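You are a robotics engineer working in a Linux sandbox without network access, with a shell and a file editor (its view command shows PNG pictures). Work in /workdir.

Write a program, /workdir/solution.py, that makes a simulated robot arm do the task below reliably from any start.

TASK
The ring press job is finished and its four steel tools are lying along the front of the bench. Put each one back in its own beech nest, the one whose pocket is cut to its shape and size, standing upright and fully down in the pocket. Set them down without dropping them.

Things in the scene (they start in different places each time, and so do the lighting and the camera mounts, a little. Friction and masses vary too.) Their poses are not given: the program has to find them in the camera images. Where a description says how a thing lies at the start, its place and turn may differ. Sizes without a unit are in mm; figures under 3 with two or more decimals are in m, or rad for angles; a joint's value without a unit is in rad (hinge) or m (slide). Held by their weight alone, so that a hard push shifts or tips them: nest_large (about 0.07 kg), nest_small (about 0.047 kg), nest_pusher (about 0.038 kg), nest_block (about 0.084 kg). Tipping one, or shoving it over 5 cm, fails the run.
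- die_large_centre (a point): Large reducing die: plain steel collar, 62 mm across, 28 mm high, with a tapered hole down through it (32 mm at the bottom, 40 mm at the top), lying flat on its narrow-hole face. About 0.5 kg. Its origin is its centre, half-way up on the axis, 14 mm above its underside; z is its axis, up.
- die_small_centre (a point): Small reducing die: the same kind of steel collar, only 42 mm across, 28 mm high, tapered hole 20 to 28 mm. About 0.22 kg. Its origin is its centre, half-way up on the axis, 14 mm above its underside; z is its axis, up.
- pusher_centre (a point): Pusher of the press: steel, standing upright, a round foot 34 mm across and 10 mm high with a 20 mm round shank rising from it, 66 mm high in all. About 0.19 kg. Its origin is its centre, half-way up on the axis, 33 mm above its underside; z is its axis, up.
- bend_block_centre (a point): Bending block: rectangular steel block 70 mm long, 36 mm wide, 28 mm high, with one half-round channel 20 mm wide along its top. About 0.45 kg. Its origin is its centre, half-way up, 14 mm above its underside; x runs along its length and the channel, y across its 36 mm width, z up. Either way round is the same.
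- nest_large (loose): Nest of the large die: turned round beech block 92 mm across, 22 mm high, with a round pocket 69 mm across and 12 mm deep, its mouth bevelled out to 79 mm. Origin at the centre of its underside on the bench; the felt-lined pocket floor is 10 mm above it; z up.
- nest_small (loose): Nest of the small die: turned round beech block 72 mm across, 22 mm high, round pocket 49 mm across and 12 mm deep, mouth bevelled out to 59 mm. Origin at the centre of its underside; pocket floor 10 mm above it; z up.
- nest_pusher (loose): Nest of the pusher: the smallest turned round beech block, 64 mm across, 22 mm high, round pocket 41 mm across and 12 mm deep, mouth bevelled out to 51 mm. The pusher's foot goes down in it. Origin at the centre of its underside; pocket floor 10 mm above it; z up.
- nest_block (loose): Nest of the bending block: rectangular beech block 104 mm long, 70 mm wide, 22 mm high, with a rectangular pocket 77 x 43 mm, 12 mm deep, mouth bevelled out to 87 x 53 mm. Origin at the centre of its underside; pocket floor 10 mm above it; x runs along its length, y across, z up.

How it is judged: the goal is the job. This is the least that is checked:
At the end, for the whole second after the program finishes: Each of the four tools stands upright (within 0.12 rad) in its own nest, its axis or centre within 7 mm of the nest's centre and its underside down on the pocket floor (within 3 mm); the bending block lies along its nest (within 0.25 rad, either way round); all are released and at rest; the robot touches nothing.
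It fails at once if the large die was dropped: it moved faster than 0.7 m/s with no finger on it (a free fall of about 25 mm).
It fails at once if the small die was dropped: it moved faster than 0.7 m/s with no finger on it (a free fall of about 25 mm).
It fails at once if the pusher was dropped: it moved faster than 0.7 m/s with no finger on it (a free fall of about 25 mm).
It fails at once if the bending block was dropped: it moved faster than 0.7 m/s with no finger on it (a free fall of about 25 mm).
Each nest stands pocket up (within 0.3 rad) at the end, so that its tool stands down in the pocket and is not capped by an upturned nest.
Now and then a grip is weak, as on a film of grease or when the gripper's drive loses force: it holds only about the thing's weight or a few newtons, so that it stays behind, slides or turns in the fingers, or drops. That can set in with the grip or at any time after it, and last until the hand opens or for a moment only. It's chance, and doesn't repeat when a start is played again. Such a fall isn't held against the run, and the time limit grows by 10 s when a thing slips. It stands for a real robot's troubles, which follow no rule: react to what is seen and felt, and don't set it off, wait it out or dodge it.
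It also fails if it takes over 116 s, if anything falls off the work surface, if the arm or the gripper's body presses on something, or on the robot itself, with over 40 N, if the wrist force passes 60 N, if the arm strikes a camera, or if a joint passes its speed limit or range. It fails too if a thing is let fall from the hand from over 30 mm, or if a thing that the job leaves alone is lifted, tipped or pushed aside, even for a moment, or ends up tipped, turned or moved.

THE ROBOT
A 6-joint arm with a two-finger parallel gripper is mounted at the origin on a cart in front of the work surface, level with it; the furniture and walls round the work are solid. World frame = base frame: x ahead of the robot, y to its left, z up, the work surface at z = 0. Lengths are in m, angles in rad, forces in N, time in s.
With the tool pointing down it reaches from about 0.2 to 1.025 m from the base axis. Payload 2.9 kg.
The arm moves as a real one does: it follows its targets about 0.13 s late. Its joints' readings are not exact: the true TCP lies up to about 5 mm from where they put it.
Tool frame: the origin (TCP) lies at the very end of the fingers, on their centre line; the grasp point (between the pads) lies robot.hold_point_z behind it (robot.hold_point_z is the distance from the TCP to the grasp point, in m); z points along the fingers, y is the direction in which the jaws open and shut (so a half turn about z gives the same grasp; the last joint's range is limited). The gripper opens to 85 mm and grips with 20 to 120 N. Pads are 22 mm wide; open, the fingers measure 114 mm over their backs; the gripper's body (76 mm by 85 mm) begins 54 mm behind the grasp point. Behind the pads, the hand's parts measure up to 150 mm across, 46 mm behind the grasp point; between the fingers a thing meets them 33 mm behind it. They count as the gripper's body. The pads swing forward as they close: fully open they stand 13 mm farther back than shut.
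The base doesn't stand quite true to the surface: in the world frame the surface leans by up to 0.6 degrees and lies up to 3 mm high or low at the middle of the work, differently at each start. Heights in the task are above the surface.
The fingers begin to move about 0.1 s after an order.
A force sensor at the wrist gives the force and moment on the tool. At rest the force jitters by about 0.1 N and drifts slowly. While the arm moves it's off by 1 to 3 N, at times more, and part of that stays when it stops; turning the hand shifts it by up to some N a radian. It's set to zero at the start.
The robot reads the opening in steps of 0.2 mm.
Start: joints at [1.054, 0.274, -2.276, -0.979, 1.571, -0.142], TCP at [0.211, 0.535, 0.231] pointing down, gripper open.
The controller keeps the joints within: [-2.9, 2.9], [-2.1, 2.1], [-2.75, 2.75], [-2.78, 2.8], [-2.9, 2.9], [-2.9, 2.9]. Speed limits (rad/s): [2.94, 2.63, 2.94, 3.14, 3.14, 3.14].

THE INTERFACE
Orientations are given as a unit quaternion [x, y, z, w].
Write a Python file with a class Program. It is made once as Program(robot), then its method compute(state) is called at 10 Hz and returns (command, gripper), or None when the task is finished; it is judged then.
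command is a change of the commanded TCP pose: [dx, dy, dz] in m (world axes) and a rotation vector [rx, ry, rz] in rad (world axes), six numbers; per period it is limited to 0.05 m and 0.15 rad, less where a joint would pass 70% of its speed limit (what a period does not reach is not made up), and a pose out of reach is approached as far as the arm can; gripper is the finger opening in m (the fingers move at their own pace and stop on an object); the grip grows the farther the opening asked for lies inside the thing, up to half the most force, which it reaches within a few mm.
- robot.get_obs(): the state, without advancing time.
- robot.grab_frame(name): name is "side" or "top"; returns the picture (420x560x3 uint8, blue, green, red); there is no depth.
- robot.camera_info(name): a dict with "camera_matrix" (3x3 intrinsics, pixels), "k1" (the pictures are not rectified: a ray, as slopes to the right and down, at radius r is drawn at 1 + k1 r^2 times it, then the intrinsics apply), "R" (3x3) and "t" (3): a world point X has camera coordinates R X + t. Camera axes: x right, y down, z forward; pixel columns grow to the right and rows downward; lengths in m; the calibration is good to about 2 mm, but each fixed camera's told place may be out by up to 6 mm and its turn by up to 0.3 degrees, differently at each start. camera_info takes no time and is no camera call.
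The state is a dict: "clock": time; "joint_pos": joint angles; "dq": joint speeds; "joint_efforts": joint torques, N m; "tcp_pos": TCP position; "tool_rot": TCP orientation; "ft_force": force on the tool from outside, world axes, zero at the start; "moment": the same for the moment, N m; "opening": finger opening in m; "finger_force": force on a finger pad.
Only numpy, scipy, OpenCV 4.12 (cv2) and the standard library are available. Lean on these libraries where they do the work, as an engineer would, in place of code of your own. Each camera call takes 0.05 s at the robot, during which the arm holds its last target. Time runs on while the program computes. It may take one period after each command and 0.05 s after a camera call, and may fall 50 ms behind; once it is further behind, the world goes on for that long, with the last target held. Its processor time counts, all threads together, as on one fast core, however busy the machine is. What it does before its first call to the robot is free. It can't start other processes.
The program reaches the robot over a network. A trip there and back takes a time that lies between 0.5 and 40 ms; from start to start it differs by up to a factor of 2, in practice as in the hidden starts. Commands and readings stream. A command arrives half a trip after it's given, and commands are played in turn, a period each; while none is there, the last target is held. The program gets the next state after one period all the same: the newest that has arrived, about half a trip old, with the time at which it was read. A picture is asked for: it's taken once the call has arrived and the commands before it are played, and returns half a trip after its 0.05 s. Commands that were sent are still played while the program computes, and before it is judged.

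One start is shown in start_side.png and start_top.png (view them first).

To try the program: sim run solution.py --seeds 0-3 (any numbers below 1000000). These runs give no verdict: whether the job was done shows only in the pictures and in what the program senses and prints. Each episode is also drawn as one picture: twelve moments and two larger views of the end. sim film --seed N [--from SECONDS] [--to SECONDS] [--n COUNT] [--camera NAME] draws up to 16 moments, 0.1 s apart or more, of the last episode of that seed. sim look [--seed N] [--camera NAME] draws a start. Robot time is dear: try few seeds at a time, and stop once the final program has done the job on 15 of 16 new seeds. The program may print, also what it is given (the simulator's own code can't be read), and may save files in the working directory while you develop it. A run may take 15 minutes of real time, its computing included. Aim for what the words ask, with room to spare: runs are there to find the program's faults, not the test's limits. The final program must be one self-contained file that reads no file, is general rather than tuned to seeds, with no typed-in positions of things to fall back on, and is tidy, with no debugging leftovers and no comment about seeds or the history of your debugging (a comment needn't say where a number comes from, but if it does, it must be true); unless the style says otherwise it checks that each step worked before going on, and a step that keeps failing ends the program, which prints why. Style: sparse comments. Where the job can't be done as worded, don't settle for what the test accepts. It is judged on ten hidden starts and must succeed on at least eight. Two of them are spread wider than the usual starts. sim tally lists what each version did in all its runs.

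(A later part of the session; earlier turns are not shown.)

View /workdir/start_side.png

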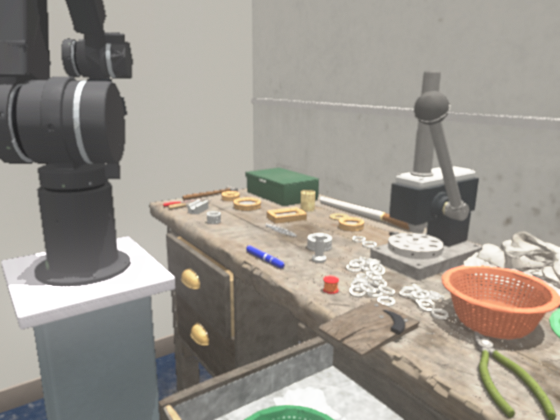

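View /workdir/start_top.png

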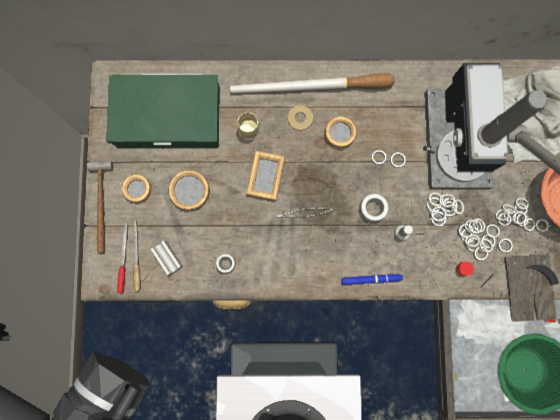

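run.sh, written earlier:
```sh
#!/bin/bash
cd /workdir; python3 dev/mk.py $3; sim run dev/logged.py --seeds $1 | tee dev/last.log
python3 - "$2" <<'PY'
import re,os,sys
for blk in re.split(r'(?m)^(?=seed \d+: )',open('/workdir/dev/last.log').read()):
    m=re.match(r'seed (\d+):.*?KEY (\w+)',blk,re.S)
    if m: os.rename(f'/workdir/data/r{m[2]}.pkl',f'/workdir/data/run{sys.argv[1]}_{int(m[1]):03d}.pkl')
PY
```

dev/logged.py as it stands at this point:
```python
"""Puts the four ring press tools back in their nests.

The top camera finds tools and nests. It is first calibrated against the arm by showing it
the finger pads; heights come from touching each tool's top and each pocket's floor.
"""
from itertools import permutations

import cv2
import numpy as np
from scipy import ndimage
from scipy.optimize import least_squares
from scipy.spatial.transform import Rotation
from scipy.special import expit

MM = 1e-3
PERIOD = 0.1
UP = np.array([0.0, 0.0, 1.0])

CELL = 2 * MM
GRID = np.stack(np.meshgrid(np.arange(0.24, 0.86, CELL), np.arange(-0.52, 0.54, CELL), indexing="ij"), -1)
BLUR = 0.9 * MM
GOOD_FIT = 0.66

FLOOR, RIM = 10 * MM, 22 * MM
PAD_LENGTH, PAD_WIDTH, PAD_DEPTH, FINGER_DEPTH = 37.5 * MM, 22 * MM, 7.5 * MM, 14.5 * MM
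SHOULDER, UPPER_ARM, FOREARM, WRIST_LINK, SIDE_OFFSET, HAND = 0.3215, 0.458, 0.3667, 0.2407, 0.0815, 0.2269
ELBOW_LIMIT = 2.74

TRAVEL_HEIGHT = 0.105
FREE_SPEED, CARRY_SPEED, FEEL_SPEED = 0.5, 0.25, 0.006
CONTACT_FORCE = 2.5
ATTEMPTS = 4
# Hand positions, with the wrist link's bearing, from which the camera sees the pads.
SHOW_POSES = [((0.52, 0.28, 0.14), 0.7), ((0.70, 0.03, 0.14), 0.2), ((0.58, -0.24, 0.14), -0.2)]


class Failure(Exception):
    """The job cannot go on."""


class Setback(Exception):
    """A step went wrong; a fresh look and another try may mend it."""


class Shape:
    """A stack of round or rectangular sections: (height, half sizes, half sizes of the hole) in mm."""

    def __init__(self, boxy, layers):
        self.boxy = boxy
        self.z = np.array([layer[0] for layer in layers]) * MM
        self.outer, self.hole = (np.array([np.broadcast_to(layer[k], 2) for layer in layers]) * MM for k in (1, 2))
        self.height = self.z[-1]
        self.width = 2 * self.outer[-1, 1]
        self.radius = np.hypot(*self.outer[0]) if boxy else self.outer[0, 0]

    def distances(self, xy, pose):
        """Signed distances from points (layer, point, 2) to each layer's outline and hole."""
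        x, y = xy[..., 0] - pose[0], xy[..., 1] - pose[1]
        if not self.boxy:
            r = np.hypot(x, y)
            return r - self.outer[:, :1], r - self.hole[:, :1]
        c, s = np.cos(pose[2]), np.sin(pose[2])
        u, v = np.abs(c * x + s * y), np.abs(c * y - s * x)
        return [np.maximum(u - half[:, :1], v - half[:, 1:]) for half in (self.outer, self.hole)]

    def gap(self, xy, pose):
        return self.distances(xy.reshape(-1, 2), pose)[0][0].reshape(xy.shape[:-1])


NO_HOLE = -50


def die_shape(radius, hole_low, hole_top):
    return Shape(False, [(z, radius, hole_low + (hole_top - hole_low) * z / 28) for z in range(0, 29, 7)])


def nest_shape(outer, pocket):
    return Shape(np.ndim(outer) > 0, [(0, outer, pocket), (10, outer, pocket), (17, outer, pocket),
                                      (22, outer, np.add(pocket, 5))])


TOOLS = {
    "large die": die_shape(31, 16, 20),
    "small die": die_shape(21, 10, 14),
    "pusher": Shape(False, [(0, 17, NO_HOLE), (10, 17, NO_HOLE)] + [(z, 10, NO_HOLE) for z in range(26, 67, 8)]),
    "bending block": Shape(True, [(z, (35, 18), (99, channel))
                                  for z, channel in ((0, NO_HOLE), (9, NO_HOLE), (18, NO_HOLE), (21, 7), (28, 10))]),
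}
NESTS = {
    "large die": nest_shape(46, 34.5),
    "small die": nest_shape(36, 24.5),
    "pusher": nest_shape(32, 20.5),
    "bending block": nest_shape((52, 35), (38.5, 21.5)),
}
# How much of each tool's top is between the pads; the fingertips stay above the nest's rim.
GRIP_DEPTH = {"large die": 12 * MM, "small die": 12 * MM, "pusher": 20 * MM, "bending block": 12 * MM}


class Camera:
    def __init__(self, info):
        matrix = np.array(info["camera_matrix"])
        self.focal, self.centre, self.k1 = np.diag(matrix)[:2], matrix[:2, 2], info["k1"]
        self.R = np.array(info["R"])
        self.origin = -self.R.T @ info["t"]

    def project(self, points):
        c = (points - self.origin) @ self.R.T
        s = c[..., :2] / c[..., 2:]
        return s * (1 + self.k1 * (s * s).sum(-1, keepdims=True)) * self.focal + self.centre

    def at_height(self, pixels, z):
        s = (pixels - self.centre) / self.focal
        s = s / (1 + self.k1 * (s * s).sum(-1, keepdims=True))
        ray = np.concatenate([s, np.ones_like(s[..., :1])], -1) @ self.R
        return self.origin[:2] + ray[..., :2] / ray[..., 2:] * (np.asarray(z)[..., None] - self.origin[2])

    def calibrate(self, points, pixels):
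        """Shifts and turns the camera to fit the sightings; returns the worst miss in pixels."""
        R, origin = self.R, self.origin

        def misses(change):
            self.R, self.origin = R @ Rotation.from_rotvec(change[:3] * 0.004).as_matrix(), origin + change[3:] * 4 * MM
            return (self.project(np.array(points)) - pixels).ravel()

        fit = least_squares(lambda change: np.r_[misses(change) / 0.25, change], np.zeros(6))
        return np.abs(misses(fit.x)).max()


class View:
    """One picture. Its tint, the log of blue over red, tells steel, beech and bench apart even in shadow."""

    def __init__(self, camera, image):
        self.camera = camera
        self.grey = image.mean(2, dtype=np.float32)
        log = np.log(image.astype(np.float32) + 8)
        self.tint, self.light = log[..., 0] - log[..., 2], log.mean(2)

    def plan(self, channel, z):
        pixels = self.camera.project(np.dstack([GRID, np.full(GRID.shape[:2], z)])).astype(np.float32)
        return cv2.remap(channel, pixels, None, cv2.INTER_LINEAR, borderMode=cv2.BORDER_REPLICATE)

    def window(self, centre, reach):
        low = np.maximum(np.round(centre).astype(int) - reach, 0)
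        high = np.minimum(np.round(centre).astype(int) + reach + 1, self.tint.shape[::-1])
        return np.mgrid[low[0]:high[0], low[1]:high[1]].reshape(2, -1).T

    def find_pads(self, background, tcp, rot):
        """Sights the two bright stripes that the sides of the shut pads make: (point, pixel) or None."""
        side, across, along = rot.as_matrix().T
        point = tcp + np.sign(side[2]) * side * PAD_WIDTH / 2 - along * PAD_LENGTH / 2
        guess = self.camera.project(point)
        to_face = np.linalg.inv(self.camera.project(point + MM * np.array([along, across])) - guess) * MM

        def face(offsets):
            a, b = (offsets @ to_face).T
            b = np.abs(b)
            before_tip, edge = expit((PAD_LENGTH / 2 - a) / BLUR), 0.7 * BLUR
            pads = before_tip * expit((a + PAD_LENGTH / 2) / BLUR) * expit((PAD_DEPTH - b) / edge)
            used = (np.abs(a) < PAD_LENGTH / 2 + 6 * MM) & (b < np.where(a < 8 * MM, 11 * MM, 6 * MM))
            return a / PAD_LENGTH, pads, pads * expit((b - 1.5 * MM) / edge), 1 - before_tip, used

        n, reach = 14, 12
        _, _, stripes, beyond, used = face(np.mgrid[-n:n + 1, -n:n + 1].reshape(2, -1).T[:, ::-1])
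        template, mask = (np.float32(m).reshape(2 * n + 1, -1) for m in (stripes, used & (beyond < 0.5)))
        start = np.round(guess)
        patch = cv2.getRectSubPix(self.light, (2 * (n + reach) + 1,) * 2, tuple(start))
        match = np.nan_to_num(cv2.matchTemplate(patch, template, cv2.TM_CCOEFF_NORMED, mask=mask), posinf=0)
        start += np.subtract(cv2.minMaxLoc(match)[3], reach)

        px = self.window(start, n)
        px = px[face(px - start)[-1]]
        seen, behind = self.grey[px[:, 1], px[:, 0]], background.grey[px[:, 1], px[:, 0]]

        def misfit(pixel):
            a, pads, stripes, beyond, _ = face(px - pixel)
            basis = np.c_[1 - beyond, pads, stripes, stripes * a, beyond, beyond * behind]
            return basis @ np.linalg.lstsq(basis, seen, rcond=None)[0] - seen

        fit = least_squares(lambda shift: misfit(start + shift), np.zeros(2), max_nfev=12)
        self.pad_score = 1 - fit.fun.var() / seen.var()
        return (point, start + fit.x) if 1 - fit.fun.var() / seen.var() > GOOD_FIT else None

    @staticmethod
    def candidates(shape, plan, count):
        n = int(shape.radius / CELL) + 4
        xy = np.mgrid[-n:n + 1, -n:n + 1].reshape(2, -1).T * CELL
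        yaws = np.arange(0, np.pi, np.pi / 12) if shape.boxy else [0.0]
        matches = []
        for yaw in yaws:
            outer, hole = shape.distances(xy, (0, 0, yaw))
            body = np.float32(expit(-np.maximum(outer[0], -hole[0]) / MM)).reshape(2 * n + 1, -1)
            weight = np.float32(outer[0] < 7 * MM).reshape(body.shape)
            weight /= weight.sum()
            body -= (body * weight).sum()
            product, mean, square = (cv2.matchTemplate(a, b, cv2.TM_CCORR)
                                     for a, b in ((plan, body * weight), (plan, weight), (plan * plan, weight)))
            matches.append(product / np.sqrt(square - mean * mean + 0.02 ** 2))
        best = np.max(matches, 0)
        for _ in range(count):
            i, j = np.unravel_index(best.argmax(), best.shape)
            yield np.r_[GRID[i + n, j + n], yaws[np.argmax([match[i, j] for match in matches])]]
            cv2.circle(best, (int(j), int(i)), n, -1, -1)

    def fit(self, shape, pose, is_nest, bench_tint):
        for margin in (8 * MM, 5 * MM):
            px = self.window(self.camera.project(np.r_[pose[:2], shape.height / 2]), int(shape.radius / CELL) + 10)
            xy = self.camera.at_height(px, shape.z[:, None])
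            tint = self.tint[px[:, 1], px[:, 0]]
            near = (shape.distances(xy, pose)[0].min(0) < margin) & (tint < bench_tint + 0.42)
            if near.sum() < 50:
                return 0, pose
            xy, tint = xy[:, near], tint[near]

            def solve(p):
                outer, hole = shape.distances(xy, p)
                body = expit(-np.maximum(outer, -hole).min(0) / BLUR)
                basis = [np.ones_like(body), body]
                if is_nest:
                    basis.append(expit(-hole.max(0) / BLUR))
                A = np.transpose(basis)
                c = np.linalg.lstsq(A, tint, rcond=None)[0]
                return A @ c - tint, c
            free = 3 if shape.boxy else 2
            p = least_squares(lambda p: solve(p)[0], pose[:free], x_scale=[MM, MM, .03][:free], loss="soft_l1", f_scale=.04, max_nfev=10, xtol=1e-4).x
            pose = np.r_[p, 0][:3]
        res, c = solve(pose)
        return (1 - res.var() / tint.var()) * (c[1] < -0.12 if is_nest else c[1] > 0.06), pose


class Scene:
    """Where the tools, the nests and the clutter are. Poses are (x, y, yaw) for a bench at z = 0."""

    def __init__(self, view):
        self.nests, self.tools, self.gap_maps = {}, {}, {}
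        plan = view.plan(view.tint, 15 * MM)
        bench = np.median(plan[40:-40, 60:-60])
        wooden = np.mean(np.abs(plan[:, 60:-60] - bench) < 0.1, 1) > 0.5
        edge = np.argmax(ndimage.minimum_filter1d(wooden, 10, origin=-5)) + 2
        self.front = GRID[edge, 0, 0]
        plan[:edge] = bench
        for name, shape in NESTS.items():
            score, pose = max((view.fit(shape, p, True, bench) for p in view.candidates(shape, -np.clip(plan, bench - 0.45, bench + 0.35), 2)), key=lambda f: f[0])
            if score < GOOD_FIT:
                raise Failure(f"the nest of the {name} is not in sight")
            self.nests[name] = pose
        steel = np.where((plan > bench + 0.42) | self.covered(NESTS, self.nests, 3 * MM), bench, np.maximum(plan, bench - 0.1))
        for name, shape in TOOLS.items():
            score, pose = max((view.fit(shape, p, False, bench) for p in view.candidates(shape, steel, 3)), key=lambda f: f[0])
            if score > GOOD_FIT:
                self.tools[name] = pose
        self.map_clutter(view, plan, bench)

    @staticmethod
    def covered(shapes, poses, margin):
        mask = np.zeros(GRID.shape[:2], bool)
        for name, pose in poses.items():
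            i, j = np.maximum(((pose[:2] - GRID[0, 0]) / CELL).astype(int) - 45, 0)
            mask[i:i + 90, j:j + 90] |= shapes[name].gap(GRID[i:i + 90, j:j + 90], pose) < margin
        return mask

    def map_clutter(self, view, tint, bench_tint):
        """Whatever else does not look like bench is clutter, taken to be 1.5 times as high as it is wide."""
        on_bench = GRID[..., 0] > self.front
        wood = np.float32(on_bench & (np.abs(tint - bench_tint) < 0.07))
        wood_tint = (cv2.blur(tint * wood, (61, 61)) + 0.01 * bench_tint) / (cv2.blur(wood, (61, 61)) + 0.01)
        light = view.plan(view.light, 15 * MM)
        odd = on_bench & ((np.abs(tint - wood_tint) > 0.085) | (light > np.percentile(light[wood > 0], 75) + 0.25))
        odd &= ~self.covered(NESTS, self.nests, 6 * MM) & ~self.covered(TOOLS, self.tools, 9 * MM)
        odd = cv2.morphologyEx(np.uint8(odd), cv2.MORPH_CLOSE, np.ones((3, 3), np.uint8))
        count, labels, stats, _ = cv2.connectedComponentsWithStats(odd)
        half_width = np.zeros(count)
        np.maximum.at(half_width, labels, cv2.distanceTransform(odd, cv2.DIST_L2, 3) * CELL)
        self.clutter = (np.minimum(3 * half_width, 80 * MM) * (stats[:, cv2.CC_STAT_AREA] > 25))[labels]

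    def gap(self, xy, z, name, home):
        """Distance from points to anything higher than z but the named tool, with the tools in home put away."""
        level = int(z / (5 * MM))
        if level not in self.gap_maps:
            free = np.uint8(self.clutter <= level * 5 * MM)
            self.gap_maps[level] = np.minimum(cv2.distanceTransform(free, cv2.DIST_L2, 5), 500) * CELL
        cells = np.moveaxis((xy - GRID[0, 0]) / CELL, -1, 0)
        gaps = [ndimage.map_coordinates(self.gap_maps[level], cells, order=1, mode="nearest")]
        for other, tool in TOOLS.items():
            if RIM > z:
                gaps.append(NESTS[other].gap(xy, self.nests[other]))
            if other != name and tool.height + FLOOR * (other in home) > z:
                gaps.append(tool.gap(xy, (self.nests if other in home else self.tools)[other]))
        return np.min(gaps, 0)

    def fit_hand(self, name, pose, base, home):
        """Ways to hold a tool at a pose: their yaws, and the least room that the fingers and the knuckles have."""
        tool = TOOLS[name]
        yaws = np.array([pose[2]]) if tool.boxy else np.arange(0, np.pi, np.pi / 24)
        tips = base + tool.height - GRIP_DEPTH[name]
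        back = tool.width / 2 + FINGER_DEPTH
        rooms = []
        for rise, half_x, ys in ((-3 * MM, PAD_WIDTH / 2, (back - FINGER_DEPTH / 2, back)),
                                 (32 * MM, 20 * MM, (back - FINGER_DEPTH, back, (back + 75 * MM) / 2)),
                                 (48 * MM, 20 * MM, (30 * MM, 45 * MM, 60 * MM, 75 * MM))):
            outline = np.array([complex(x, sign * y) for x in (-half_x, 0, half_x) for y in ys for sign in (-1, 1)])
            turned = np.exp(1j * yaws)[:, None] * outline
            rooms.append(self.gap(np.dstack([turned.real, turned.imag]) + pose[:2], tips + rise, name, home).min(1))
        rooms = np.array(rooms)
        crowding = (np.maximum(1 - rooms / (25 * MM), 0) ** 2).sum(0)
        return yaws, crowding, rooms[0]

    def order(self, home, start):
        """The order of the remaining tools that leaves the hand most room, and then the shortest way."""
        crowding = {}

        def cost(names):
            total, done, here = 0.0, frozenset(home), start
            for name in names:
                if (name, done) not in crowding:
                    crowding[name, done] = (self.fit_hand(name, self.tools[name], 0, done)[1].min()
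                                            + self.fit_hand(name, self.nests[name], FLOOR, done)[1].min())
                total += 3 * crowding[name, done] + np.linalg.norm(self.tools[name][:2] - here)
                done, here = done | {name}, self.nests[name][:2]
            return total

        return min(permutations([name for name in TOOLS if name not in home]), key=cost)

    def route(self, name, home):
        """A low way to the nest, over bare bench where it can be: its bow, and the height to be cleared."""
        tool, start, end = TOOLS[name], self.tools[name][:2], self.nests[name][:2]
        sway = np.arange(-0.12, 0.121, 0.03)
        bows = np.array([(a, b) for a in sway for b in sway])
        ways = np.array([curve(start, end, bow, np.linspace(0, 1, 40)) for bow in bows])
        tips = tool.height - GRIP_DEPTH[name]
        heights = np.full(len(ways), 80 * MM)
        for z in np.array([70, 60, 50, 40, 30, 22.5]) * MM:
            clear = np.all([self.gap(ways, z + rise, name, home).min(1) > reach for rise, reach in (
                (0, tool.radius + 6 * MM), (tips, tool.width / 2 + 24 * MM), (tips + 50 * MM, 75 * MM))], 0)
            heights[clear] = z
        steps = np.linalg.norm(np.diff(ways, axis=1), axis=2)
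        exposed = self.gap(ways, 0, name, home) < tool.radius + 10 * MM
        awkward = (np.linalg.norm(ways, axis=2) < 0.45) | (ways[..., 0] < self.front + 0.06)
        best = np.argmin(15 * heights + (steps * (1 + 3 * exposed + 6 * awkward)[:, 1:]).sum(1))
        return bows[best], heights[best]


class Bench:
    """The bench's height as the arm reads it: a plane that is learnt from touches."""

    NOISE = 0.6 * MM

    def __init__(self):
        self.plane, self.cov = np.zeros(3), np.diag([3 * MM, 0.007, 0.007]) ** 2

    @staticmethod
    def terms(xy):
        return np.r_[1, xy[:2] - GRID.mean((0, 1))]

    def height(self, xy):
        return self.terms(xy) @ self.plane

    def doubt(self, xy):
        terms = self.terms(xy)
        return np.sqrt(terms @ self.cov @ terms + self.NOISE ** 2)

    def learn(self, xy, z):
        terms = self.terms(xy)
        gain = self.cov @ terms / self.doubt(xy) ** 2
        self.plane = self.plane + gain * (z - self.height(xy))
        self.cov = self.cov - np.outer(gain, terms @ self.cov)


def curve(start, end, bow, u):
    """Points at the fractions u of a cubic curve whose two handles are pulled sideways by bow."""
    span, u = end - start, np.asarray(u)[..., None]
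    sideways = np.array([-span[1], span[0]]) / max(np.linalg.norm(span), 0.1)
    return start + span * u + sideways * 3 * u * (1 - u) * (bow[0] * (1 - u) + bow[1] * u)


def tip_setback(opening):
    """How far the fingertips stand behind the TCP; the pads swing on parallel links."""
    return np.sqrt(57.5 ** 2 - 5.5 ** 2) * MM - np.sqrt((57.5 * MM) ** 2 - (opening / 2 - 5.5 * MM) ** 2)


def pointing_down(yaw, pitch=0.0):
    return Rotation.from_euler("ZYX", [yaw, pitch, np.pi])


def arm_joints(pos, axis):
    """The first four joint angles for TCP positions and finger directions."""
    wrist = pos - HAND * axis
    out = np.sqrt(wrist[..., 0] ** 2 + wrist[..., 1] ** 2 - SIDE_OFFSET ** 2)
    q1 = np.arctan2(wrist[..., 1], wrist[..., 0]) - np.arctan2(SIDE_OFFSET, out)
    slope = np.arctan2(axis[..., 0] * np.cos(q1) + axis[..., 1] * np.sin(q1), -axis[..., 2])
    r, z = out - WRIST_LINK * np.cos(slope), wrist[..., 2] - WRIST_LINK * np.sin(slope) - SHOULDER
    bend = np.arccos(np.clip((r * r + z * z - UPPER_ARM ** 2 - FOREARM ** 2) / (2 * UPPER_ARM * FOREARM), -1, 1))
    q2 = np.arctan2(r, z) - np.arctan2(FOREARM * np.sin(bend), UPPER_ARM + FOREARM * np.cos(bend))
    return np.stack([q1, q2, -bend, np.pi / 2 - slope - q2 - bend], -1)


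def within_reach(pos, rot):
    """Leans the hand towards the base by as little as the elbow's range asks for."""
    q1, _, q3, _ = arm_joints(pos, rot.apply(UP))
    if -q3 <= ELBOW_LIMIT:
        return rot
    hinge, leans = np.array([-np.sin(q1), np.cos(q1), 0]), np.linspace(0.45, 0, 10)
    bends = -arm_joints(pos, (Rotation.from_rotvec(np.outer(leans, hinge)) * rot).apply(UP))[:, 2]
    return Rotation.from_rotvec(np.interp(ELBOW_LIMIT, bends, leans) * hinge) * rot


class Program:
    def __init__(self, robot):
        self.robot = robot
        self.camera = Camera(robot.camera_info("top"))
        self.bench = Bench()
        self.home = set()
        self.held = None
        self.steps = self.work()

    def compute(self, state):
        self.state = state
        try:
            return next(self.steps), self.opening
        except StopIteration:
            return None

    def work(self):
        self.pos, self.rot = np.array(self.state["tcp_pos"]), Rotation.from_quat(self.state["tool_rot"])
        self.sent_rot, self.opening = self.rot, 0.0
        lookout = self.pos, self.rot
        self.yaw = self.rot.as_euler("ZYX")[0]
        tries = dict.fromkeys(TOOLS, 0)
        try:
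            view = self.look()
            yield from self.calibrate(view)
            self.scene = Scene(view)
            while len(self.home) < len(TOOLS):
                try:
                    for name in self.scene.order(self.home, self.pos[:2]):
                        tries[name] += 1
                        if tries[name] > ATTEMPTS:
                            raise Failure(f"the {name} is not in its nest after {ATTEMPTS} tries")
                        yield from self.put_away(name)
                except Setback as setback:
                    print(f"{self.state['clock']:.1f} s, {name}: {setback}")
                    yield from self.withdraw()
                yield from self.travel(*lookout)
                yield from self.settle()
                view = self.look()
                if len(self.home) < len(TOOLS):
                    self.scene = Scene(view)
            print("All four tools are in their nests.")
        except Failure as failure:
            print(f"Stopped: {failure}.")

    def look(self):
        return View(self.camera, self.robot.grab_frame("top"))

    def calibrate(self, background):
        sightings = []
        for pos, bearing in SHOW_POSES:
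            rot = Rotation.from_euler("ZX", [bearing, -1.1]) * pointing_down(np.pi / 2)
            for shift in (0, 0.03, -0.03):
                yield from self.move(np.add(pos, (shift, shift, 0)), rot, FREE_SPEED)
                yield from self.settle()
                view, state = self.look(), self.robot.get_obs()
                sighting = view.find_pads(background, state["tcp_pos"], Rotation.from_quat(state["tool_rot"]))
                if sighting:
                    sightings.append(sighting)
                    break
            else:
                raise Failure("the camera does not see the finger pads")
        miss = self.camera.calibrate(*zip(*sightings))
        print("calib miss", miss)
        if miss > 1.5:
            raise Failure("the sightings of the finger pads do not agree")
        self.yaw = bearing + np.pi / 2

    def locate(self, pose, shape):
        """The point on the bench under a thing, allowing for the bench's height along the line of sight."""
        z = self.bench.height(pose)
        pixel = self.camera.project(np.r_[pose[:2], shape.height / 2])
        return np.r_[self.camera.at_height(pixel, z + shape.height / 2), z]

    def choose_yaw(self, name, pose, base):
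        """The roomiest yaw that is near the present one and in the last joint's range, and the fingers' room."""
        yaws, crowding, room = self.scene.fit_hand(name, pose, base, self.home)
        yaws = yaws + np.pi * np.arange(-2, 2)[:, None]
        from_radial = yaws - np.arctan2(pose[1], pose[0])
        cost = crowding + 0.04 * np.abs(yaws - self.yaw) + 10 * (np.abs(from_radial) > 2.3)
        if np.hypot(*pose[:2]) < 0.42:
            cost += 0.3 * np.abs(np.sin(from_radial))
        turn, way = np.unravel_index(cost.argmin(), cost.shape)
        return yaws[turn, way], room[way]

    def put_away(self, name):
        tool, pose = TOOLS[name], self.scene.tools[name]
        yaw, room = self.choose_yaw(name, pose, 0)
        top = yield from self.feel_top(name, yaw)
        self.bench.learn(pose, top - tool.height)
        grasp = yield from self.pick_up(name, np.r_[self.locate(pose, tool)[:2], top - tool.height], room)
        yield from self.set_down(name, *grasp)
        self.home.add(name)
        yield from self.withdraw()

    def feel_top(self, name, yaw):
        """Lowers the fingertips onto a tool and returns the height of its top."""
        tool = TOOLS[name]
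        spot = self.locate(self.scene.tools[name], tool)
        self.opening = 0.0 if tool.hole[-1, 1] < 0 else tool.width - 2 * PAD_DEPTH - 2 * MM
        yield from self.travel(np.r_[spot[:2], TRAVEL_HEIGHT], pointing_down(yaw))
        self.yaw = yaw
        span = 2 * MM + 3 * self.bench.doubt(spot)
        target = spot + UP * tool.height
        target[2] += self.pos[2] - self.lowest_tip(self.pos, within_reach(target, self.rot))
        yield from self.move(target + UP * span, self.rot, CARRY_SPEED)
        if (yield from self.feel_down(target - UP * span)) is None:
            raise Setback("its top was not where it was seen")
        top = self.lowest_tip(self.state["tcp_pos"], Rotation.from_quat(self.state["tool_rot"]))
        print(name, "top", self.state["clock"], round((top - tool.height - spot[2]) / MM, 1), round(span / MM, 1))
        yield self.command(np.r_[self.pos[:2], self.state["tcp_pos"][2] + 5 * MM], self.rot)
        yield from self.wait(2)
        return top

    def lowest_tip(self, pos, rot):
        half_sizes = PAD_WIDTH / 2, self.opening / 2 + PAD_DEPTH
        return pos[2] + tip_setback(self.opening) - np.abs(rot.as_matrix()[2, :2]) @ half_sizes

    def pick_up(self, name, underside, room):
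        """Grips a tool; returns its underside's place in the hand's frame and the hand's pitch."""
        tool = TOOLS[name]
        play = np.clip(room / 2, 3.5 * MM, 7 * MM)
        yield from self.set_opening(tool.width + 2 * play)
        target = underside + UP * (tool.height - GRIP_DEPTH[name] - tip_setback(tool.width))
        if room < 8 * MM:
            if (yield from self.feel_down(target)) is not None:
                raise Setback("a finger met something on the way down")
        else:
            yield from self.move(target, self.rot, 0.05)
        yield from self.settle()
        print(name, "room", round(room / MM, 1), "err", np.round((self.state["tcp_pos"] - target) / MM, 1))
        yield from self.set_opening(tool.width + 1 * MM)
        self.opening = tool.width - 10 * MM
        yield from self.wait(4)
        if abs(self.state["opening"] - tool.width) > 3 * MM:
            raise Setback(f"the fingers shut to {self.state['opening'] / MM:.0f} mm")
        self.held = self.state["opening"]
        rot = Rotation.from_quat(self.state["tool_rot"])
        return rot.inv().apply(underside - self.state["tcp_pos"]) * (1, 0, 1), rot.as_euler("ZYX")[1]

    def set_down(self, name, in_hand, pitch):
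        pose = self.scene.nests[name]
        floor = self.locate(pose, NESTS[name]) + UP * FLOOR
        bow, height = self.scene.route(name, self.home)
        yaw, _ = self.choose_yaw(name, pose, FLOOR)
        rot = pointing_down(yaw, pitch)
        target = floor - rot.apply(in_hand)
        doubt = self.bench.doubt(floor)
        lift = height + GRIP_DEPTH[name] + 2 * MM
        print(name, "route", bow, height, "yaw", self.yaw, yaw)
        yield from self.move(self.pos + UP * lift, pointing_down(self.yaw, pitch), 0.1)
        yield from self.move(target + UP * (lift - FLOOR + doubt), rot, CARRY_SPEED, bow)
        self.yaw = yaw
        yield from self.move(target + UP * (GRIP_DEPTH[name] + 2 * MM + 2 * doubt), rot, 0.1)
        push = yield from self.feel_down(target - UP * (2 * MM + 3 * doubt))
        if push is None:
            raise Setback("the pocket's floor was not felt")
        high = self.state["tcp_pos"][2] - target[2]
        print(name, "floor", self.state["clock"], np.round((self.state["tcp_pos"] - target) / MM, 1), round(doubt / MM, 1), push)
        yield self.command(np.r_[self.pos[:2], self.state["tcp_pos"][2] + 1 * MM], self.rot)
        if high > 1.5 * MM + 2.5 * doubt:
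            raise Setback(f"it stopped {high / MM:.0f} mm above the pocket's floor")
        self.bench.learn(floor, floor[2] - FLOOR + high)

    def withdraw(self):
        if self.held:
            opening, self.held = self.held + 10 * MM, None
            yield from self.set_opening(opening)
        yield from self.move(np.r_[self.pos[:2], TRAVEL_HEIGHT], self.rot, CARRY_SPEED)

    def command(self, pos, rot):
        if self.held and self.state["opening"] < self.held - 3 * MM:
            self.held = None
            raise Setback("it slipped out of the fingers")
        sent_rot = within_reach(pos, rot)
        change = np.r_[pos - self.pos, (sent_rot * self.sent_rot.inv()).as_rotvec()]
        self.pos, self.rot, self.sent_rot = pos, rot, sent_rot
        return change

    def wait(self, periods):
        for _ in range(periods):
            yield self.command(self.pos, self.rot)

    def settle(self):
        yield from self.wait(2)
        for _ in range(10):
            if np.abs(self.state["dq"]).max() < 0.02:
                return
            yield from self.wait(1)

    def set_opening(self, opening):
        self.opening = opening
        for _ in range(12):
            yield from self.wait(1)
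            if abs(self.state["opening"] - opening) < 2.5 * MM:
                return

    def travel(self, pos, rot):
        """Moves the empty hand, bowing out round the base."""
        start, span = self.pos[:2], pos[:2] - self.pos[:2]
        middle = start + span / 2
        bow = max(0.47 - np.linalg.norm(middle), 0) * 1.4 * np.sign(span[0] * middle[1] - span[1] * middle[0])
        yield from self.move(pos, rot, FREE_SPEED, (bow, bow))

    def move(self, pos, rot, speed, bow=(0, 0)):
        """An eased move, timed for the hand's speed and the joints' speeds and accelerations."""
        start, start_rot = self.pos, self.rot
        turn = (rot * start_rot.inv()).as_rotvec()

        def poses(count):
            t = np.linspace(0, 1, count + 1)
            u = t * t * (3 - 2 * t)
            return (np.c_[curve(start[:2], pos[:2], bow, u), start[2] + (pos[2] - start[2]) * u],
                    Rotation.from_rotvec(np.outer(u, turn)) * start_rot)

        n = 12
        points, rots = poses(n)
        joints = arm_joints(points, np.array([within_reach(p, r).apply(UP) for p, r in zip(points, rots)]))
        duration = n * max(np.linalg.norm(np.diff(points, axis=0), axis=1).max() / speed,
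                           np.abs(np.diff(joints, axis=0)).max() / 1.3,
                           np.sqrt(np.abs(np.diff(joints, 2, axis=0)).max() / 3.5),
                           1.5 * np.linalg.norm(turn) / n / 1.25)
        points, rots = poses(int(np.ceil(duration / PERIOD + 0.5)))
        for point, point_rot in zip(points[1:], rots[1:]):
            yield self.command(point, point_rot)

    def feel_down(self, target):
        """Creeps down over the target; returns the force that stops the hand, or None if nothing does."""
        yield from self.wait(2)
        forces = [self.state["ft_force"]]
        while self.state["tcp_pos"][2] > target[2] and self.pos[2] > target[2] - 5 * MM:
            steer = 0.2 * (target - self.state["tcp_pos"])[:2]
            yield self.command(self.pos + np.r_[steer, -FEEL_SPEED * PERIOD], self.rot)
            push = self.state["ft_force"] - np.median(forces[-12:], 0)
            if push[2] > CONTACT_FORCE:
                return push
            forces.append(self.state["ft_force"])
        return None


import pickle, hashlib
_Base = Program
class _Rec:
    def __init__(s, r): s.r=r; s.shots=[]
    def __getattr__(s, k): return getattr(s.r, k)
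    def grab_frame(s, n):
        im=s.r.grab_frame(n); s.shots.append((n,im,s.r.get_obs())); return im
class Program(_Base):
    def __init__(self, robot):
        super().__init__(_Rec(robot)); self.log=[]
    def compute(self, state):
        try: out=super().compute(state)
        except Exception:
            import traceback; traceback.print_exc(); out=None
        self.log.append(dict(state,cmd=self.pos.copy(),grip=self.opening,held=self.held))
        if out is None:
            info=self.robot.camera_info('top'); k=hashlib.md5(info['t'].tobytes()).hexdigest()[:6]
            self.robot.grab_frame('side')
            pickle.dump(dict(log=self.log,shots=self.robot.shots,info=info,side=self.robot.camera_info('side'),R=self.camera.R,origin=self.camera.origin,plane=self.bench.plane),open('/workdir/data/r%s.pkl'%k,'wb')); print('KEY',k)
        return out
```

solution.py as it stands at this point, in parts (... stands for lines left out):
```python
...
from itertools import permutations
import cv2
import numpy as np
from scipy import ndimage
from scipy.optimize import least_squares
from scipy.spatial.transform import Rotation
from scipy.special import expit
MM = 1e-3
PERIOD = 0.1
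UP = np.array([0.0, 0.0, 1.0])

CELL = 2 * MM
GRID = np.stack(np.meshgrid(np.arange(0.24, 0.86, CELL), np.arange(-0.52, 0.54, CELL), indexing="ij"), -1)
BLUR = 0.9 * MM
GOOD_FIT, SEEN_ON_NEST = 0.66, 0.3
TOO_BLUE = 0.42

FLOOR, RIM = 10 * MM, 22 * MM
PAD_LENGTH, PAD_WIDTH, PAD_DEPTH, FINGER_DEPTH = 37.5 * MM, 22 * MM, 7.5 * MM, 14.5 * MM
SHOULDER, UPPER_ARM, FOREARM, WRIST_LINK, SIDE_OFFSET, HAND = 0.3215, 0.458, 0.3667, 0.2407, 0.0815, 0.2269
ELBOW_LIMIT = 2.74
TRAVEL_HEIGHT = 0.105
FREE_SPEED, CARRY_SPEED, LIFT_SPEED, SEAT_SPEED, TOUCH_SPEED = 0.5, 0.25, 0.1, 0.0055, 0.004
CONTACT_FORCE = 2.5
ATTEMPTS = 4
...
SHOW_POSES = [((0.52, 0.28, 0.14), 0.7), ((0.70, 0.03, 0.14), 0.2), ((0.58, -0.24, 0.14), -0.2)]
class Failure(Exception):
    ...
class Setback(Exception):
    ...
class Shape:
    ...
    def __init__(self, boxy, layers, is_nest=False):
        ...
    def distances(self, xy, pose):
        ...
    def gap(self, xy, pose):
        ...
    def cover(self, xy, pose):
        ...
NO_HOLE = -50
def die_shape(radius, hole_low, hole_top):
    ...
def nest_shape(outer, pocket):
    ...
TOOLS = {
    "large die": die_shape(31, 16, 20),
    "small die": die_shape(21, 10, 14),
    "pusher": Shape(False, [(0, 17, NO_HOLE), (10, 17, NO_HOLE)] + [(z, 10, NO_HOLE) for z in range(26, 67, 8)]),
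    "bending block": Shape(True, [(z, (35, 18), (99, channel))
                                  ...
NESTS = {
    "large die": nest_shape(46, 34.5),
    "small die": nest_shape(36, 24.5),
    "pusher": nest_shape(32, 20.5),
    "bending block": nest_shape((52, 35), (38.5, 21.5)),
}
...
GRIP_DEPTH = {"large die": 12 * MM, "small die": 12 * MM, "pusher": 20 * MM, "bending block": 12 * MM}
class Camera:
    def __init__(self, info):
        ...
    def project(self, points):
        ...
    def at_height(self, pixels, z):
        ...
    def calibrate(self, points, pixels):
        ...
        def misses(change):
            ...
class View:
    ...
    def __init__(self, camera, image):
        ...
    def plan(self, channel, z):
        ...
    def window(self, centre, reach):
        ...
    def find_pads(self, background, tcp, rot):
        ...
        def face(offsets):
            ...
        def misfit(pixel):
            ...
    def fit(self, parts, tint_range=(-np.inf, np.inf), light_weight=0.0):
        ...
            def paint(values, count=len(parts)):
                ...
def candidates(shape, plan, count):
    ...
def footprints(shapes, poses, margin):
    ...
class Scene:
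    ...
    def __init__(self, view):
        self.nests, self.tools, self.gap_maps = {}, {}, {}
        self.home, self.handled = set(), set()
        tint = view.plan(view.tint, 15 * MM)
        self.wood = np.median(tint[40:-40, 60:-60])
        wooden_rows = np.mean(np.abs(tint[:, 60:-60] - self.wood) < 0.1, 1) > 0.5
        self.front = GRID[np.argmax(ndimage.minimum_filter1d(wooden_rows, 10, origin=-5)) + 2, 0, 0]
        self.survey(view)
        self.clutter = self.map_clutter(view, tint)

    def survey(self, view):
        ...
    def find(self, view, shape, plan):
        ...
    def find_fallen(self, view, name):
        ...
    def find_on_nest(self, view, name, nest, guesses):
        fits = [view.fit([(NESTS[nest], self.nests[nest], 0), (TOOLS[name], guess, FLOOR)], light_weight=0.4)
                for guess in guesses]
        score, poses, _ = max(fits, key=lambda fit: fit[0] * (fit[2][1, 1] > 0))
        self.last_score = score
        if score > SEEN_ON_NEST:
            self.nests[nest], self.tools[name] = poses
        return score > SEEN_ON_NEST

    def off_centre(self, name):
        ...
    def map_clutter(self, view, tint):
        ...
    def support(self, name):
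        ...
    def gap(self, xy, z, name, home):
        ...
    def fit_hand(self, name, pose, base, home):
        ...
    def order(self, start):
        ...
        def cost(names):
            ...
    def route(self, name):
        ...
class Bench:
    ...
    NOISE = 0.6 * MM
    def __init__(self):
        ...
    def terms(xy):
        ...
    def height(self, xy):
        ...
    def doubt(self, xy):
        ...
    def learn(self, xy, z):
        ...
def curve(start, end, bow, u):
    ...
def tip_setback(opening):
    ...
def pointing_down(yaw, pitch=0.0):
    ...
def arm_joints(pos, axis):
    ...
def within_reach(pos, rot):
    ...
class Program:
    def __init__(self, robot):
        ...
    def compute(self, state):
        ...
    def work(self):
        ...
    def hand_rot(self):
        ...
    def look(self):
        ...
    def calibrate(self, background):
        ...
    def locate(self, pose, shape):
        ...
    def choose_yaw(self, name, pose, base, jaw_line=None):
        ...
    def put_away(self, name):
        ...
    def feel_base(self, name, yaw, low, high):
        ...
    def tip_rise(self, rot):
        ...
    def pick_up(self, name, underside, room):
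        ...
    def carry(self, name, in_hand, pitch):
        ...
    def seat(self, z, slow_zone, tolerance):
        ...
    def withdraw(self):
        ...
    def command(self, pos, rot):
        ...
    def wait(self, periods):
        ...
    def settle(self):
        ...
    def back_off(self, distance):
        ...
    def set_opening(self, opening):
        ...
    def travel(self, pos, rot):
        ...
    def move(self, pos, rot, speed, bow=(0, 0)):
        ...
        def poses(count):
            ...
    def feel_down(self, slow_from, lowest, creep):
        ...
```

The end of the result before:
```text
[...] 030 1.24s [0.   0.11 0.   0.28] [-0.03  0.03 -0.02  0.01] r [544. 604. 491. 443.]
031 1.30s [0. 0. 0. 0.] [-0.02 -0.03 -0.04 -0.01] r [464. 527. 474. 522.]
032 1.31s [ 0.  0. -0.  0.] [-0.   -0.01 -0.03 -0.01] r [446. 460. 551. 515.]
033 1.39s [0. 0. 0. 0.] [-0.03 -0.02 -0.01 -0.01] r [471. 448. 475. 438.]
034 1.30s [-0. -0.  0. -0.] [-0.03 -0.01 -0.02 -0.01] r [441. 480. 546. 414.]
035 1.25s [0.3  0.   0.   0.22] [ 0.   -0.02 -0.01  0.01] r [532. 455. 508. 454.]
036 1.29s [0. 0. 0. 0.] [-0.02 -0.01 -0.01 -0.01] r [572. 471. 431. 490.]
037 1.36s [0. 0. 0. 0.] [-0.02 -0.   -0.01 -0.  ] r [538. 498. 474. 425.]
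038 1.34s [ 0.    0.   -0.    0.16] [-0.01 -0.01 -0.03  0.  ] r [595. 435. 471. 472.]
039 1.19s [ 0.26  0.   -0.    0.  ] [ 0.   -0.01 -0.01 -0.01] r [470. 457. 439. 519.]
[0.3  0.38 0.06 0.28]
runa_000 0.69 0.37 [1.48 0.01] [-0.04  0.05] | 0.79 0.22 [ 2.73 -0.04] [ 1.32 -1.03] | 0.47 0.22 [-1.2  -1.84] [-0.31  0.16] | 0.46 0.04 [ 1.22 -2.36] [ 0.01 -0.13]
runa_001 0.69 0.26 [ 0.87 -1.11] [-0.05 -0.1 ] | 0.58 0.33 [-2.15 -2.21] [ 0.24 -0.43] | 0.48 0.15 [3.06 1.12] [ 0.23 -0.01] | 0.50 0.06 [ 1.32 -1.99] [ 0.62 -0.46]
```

```bash
cd /workdir; python3 - <<'EOF'
t=open('solution.py').read()
t=t.replace('''        score, poses, _ = max(fits, key=lambda fit: fit[0] * (fit[2][1, 1] > 0))
        self.last_score = score
        if score > SEEN_ON_NEST:
            self.nests[nest], self.tools[name] = poses
        return score > SEEN_ON_NEST
''','''        score, poses, _ = max(fits, key=lambda fit: fit[0])
        under = footprints(TOOLS, {name: poses[1]}, 0)
        change = np.abs(view.plan(view.light - self.first.light, RIM)[under]).mean() if under.any() else 0
        print("DBG on nest", name, round(score, 2), round(change, 2), np.round((poses[1] - poses[0])[:2] / MM, 1))
        if score < 0.2 or change < 0.08:
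            return False
        self.nests[nest], self.tools[name] = poses
        return True
''')
t=t.replace("GOOD_FIT, SEEN_ON_NEST = 0.66, 0.3","GOOD_FIT = 0.66")
t=t.replace('''        self.nests, self.tools, self.gap_maps = {}, {}, {}
''','''        self.first = view
        self.nests, self.tools, self.gap_maps = {}, {}, {}
''')
open('solution.py','w').write(t)
EOF
dev/run.sh 21-23 b; dev/run.sh 34 b
```

```text
seed 21: ran (73.22 s, 0.9 s of it while the program computed)
  peaks (forces smoothed over 0.04 s; joint_speed as a share of its limit): {'wrist_N': 22.64, 'joint_speed': 0.39}
  printed:
    DBG calib miss 0.20290403311705063
    DBG pusher top 11.8 1.7 11.9 0.0 0.0 [0.2 0.3] r 0.481
    DBG pusher room 187.4 err [0.1 0.2 0.4]
    DBG contact -1.8 [-1.   0.5  8.2]
    DBG pusher floor 22.8 [ 0.7 -0.1 -1.8] -1.8 1.5 h 0.0225 pitch -0.001
    DBG bending block top 28.0 1.5 6.4 0.0 0.0 [0.3 0.2] r 0.507
    DBG bending block room 26.2 err [-0.1  0.4  0.3]
    DBG contact 3.0 [-1.1 -0.   6.4]
    DBG bending block floor 39.4 [0.5 0.7 3. ] 3.0 2.1 h 0.03 pitch -0.002
    DBG large die top 44.5 -1.2 4.3 0.0 0.0 [0.4 0.1] r 0.44
    DBG large die room 56.7 err [0.  0.7 0.4]
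    DBG contact -1.4 [-1.4 -0.   7.8]
    DBG large die floor 53.2 [ 0.8  0.2 -1.4] -1.4 0.7 h 0.0225 pitch -0.004
    DBG small die top 58.1 -1.4 4.4 0.0 0.0 [0.3 0.1] r 0.471
    DBG small die room 84.4 err [ 0.1 -0.   0.3]
    DBG contact -0.6 [-1.1  0.3  6.9]
    DBG small die floor 68.1 [ 0.9  0.2 -0.6] -0.6 0.8 h 0.0225 pitch -0.003
    DBG on nest small die 0.65 0.31 [ 0.3 -1.9]
    DBG on nest pusher 0.49 0.4 [1.3 0.4]
    DBG on nest bending block 0.59 0.16 [2.  0.3]
    DBG on nest large die 0.64 0.22 [ 1.8 -1.1]
    Done. Off centre, as seen: large die 2.2 mm, small die 1.9 mm, pusher 1.4 mm, bending block 2.0 mm
    KEY 753e4e
seed 22: ran (75.95 s, 0.83 s of it while the program computed)
  peaks (forces smoothed over 0.04 s; joint_speed as a share of its limit): {'wrist_N': 35.64, 'joint_speed': 0.39}
  printed:
    DBG calib miss 0.18162645425360324
    DBG large die top 13.9583 -1.5 11.6 0.0 0.0 [0.1 0.1] r 0.422
    DBG large die room 38.0 err [0.1 0.1 0.4]
    DBG contact -1.9 [-1.6  0.3  7.4]
    DBG large die floor 24.6583 [ 0.7  0.7 -1.9] -1.9 1.7 h 0.0225 pitch -0.001
    DBG pusher top 29.3583 -1.0 5.1 0.0 0.0 [0.5 0.3] r 0.541
    DBG pusher room 124.3 err [-0.   0.3  0.3]
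    DBG contact -0.2 [-0.8  1.6  6. ]
    DBG pusher floor 39.8583 [ 0.4  0.3 -0.2] -0.2 1.3 h 0.0225 pitch -0.001
    DBG bending block top 45.3583 0.5 4.5 0.0 0.0 [0.3 0.1] r 0.453
    DBG bending block room 69.5 err [0.1 0.  0.4]
    DBG contact -0.7 [-1.7  1.4  8.6]
    DBG bending block floor 55.9583 [ 0.6 -0.3 -0.7] -0.7 1.0 h 0.0225 pitch -0.003
    DBG small die top 60.8583 -0.4 4.7 0.0 0.0 [0.4 0.2] r 0.479
    DBG small die room 37.8 err [0.  0.5 0.3]
    DBG contact -0.2 [-0.9 -0.4  5.9]
    DBG small die floor 71.7583 [ 0.5  0.8 -0.3] -0.2 0.8 h 0.0225 pitch -0.002
    DBG on nest large die 0.63 0.25 [1.2 0.6]
    DBG on nest pusher 0.45 0.3 [2.1 0.9]
    DBG on nest bending block 0.48 0.32 [-1.  -2.5]
    DBG on nest small die 0.61 0.26 [ 1.7 -0.2]
    Done. Off centre, as seen: large die 1.3 mm, small die 1.7 mm, pusher 2.3 mm, bending block 2.7 mm
    KEY 031d3b
seed 23: ran (72.37 s, 0.84 s of it while the program computed)
  peaks (forces smoothed over 0.04 s; joint_speed as a share of its limit): {'wrist_N': 22.03, 'joint_speed': 0.39}
  printed:
    DBG calib miss 0.15638736398807396
    DBG pusher top 11.9333 2.5 13.3 0.0 0.0 [0.1 0.3] r 0.548
    DBG pusher room 97.6 err [-0.   0.1  0.4]
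    DBG contact 0.0 [-0.4  0.3  3. ]
    DBG pusher floor 24.4333 [ 0.5 -0.2 -0. ] 0.0 2.4 h 0.03 pitch -0.001
    DBG large die top 30.0333 -0.3 7.3 0.0 0.0 [0.3 0.3] r 0.448
    DBG large die room 25.1 err [0.  0.3 0.4]
    DBG contact 0.4 [-1.7  0.6  8.5]
    DBG large die floor 38.8333 [0.9 0.3 0.3] 0.4 0.7 h 0.0225 pitch -0.001
    DBG bending block top 43.3333 0.1 4.2 0.0 0.0 [0.3 0.3] r 0.516
    DBG bending block room 51.7 err [-0.1  0.4  0.3]
    DBG contact -0.6 [-0.5  0.7  4. ]
    DBG bending block floor 53.3333 [ 0.6  0.3 -0.7] -0.6 0.9 h 0.0225 pitch -0.002
    DBG small die top 58.4333 -0.4 4.9 0.0 0.0 [0.3 0.4] r 0.476
    DBG small die room 25.2 err [-0.1  0.4  0.3]
    DBG contact -0.1 [-0.9  0.3  4.4]
    DBG small die floor 67.5333 [ 0.5  0.6 -0.1] -0.1 0.7 h 0.0225 pitch -0.003
    DBG on nest bending block 0.53 0.33 [2.5 0.6]
    DBG on nest pusher 0.68 0.37 [2.1 1.2]
    DBG on nest small die 0.72 0.32 [ 2.4 -0.3]
    DBG on nest large die 0.78 0.34 [ 3.3 -0.2]
    Done. Off centre, as seen: large die 3.3 mm, small die 2.4 mm, pusher 2.4 mm, bending block 2.5 mm
    KEY 6e0854
seed 21 drawn, picture: /workdir/pics/film_49_21.png
seed 22 drawn, picture: /workdir/pics/film_49_22.png
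seed 23 drawn, picture: /workdir/pics/film_49_23.png
3 run
seed 34: ran (74.71 s, 1.05 s of it while the program computed)
  peaks (forces smoothed over 0.04 s; joint_speed as a share of its limit): {'wrist_N': 36.84, 'joint_speed': 0.39}
  printed:
    DBG calib miss 0.1528132275644225
    DBG pusher top 13.55 -4.7 11.9 0.0 0.0 [0.4 0.2] r 0.546
    DBG pusher room 143.3 err [-0.   0.2  0.4]
    DBG contact -1.0 [-2.9  1.7 10.8]
    DBG pusher floor 25.15 [ 0.9  0.  -1.1] -1.0 1.8 h 0.0225 pitch -0.001
    DBG bending block top 31.35 1.2 8.0 0.0 0.0 [0.6 0.4] r 0.419
    DBG bending block room 51.6 err [0.3 0.4 0.9]
    DBG contact -0.3 [-3.5 -0.9 13.8]
    DBG bending block floor 42.05 [ 0.9  0.5 -0.3] -0.3 0.9 h 0.0225 pitch -0.004
    DBG small die top 46.45 0.3 4.1 0.0 0.0 [0.3 0.3] r 0.484
    DBG small die room 31.7 err [-0.1  0.5  0.3]
    DBG contact 0.1 [ 0.3 -0.2  3.3]
    DBG small die floor 55.15 [0.6 0.2 0.1] 0.1 0.8 h 0.0225 pitch -0.003
    DBG large die top 59.85 0.4 4.1 0.0 0.0 [0.3 0.5] r 0.444
    DBG large die room 48.6 err [-0.   0.3  0.3]
    DBG contact -0.0 [-1.6  0.6  6.6]
    DBG large die floor 69.25 [ 0.8  0.2 -0.1] -0.0 0.8 h 0.0225 pitch -0.004
    DBG on nest small die 0.59 0.26 [ 0.3 -1.7]
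    DBG on nest pusher 0.5 0.26 [2.1 0.8]
    DBG on nest large die 0.76 0.28 [ 0.4 -1.9]
    DBG on nest bending block 0.28 0.19 [-0.7 -0.8]
    Done. Off centre, as seen: large die 2.0 mm, small die 1.7 mm, pusher 2.3 mm, bending block 1.1 mm
    KEY 77cbd8
seed 34 drawn, picture: /workdir/pics/film_50_34.png
1 run
```

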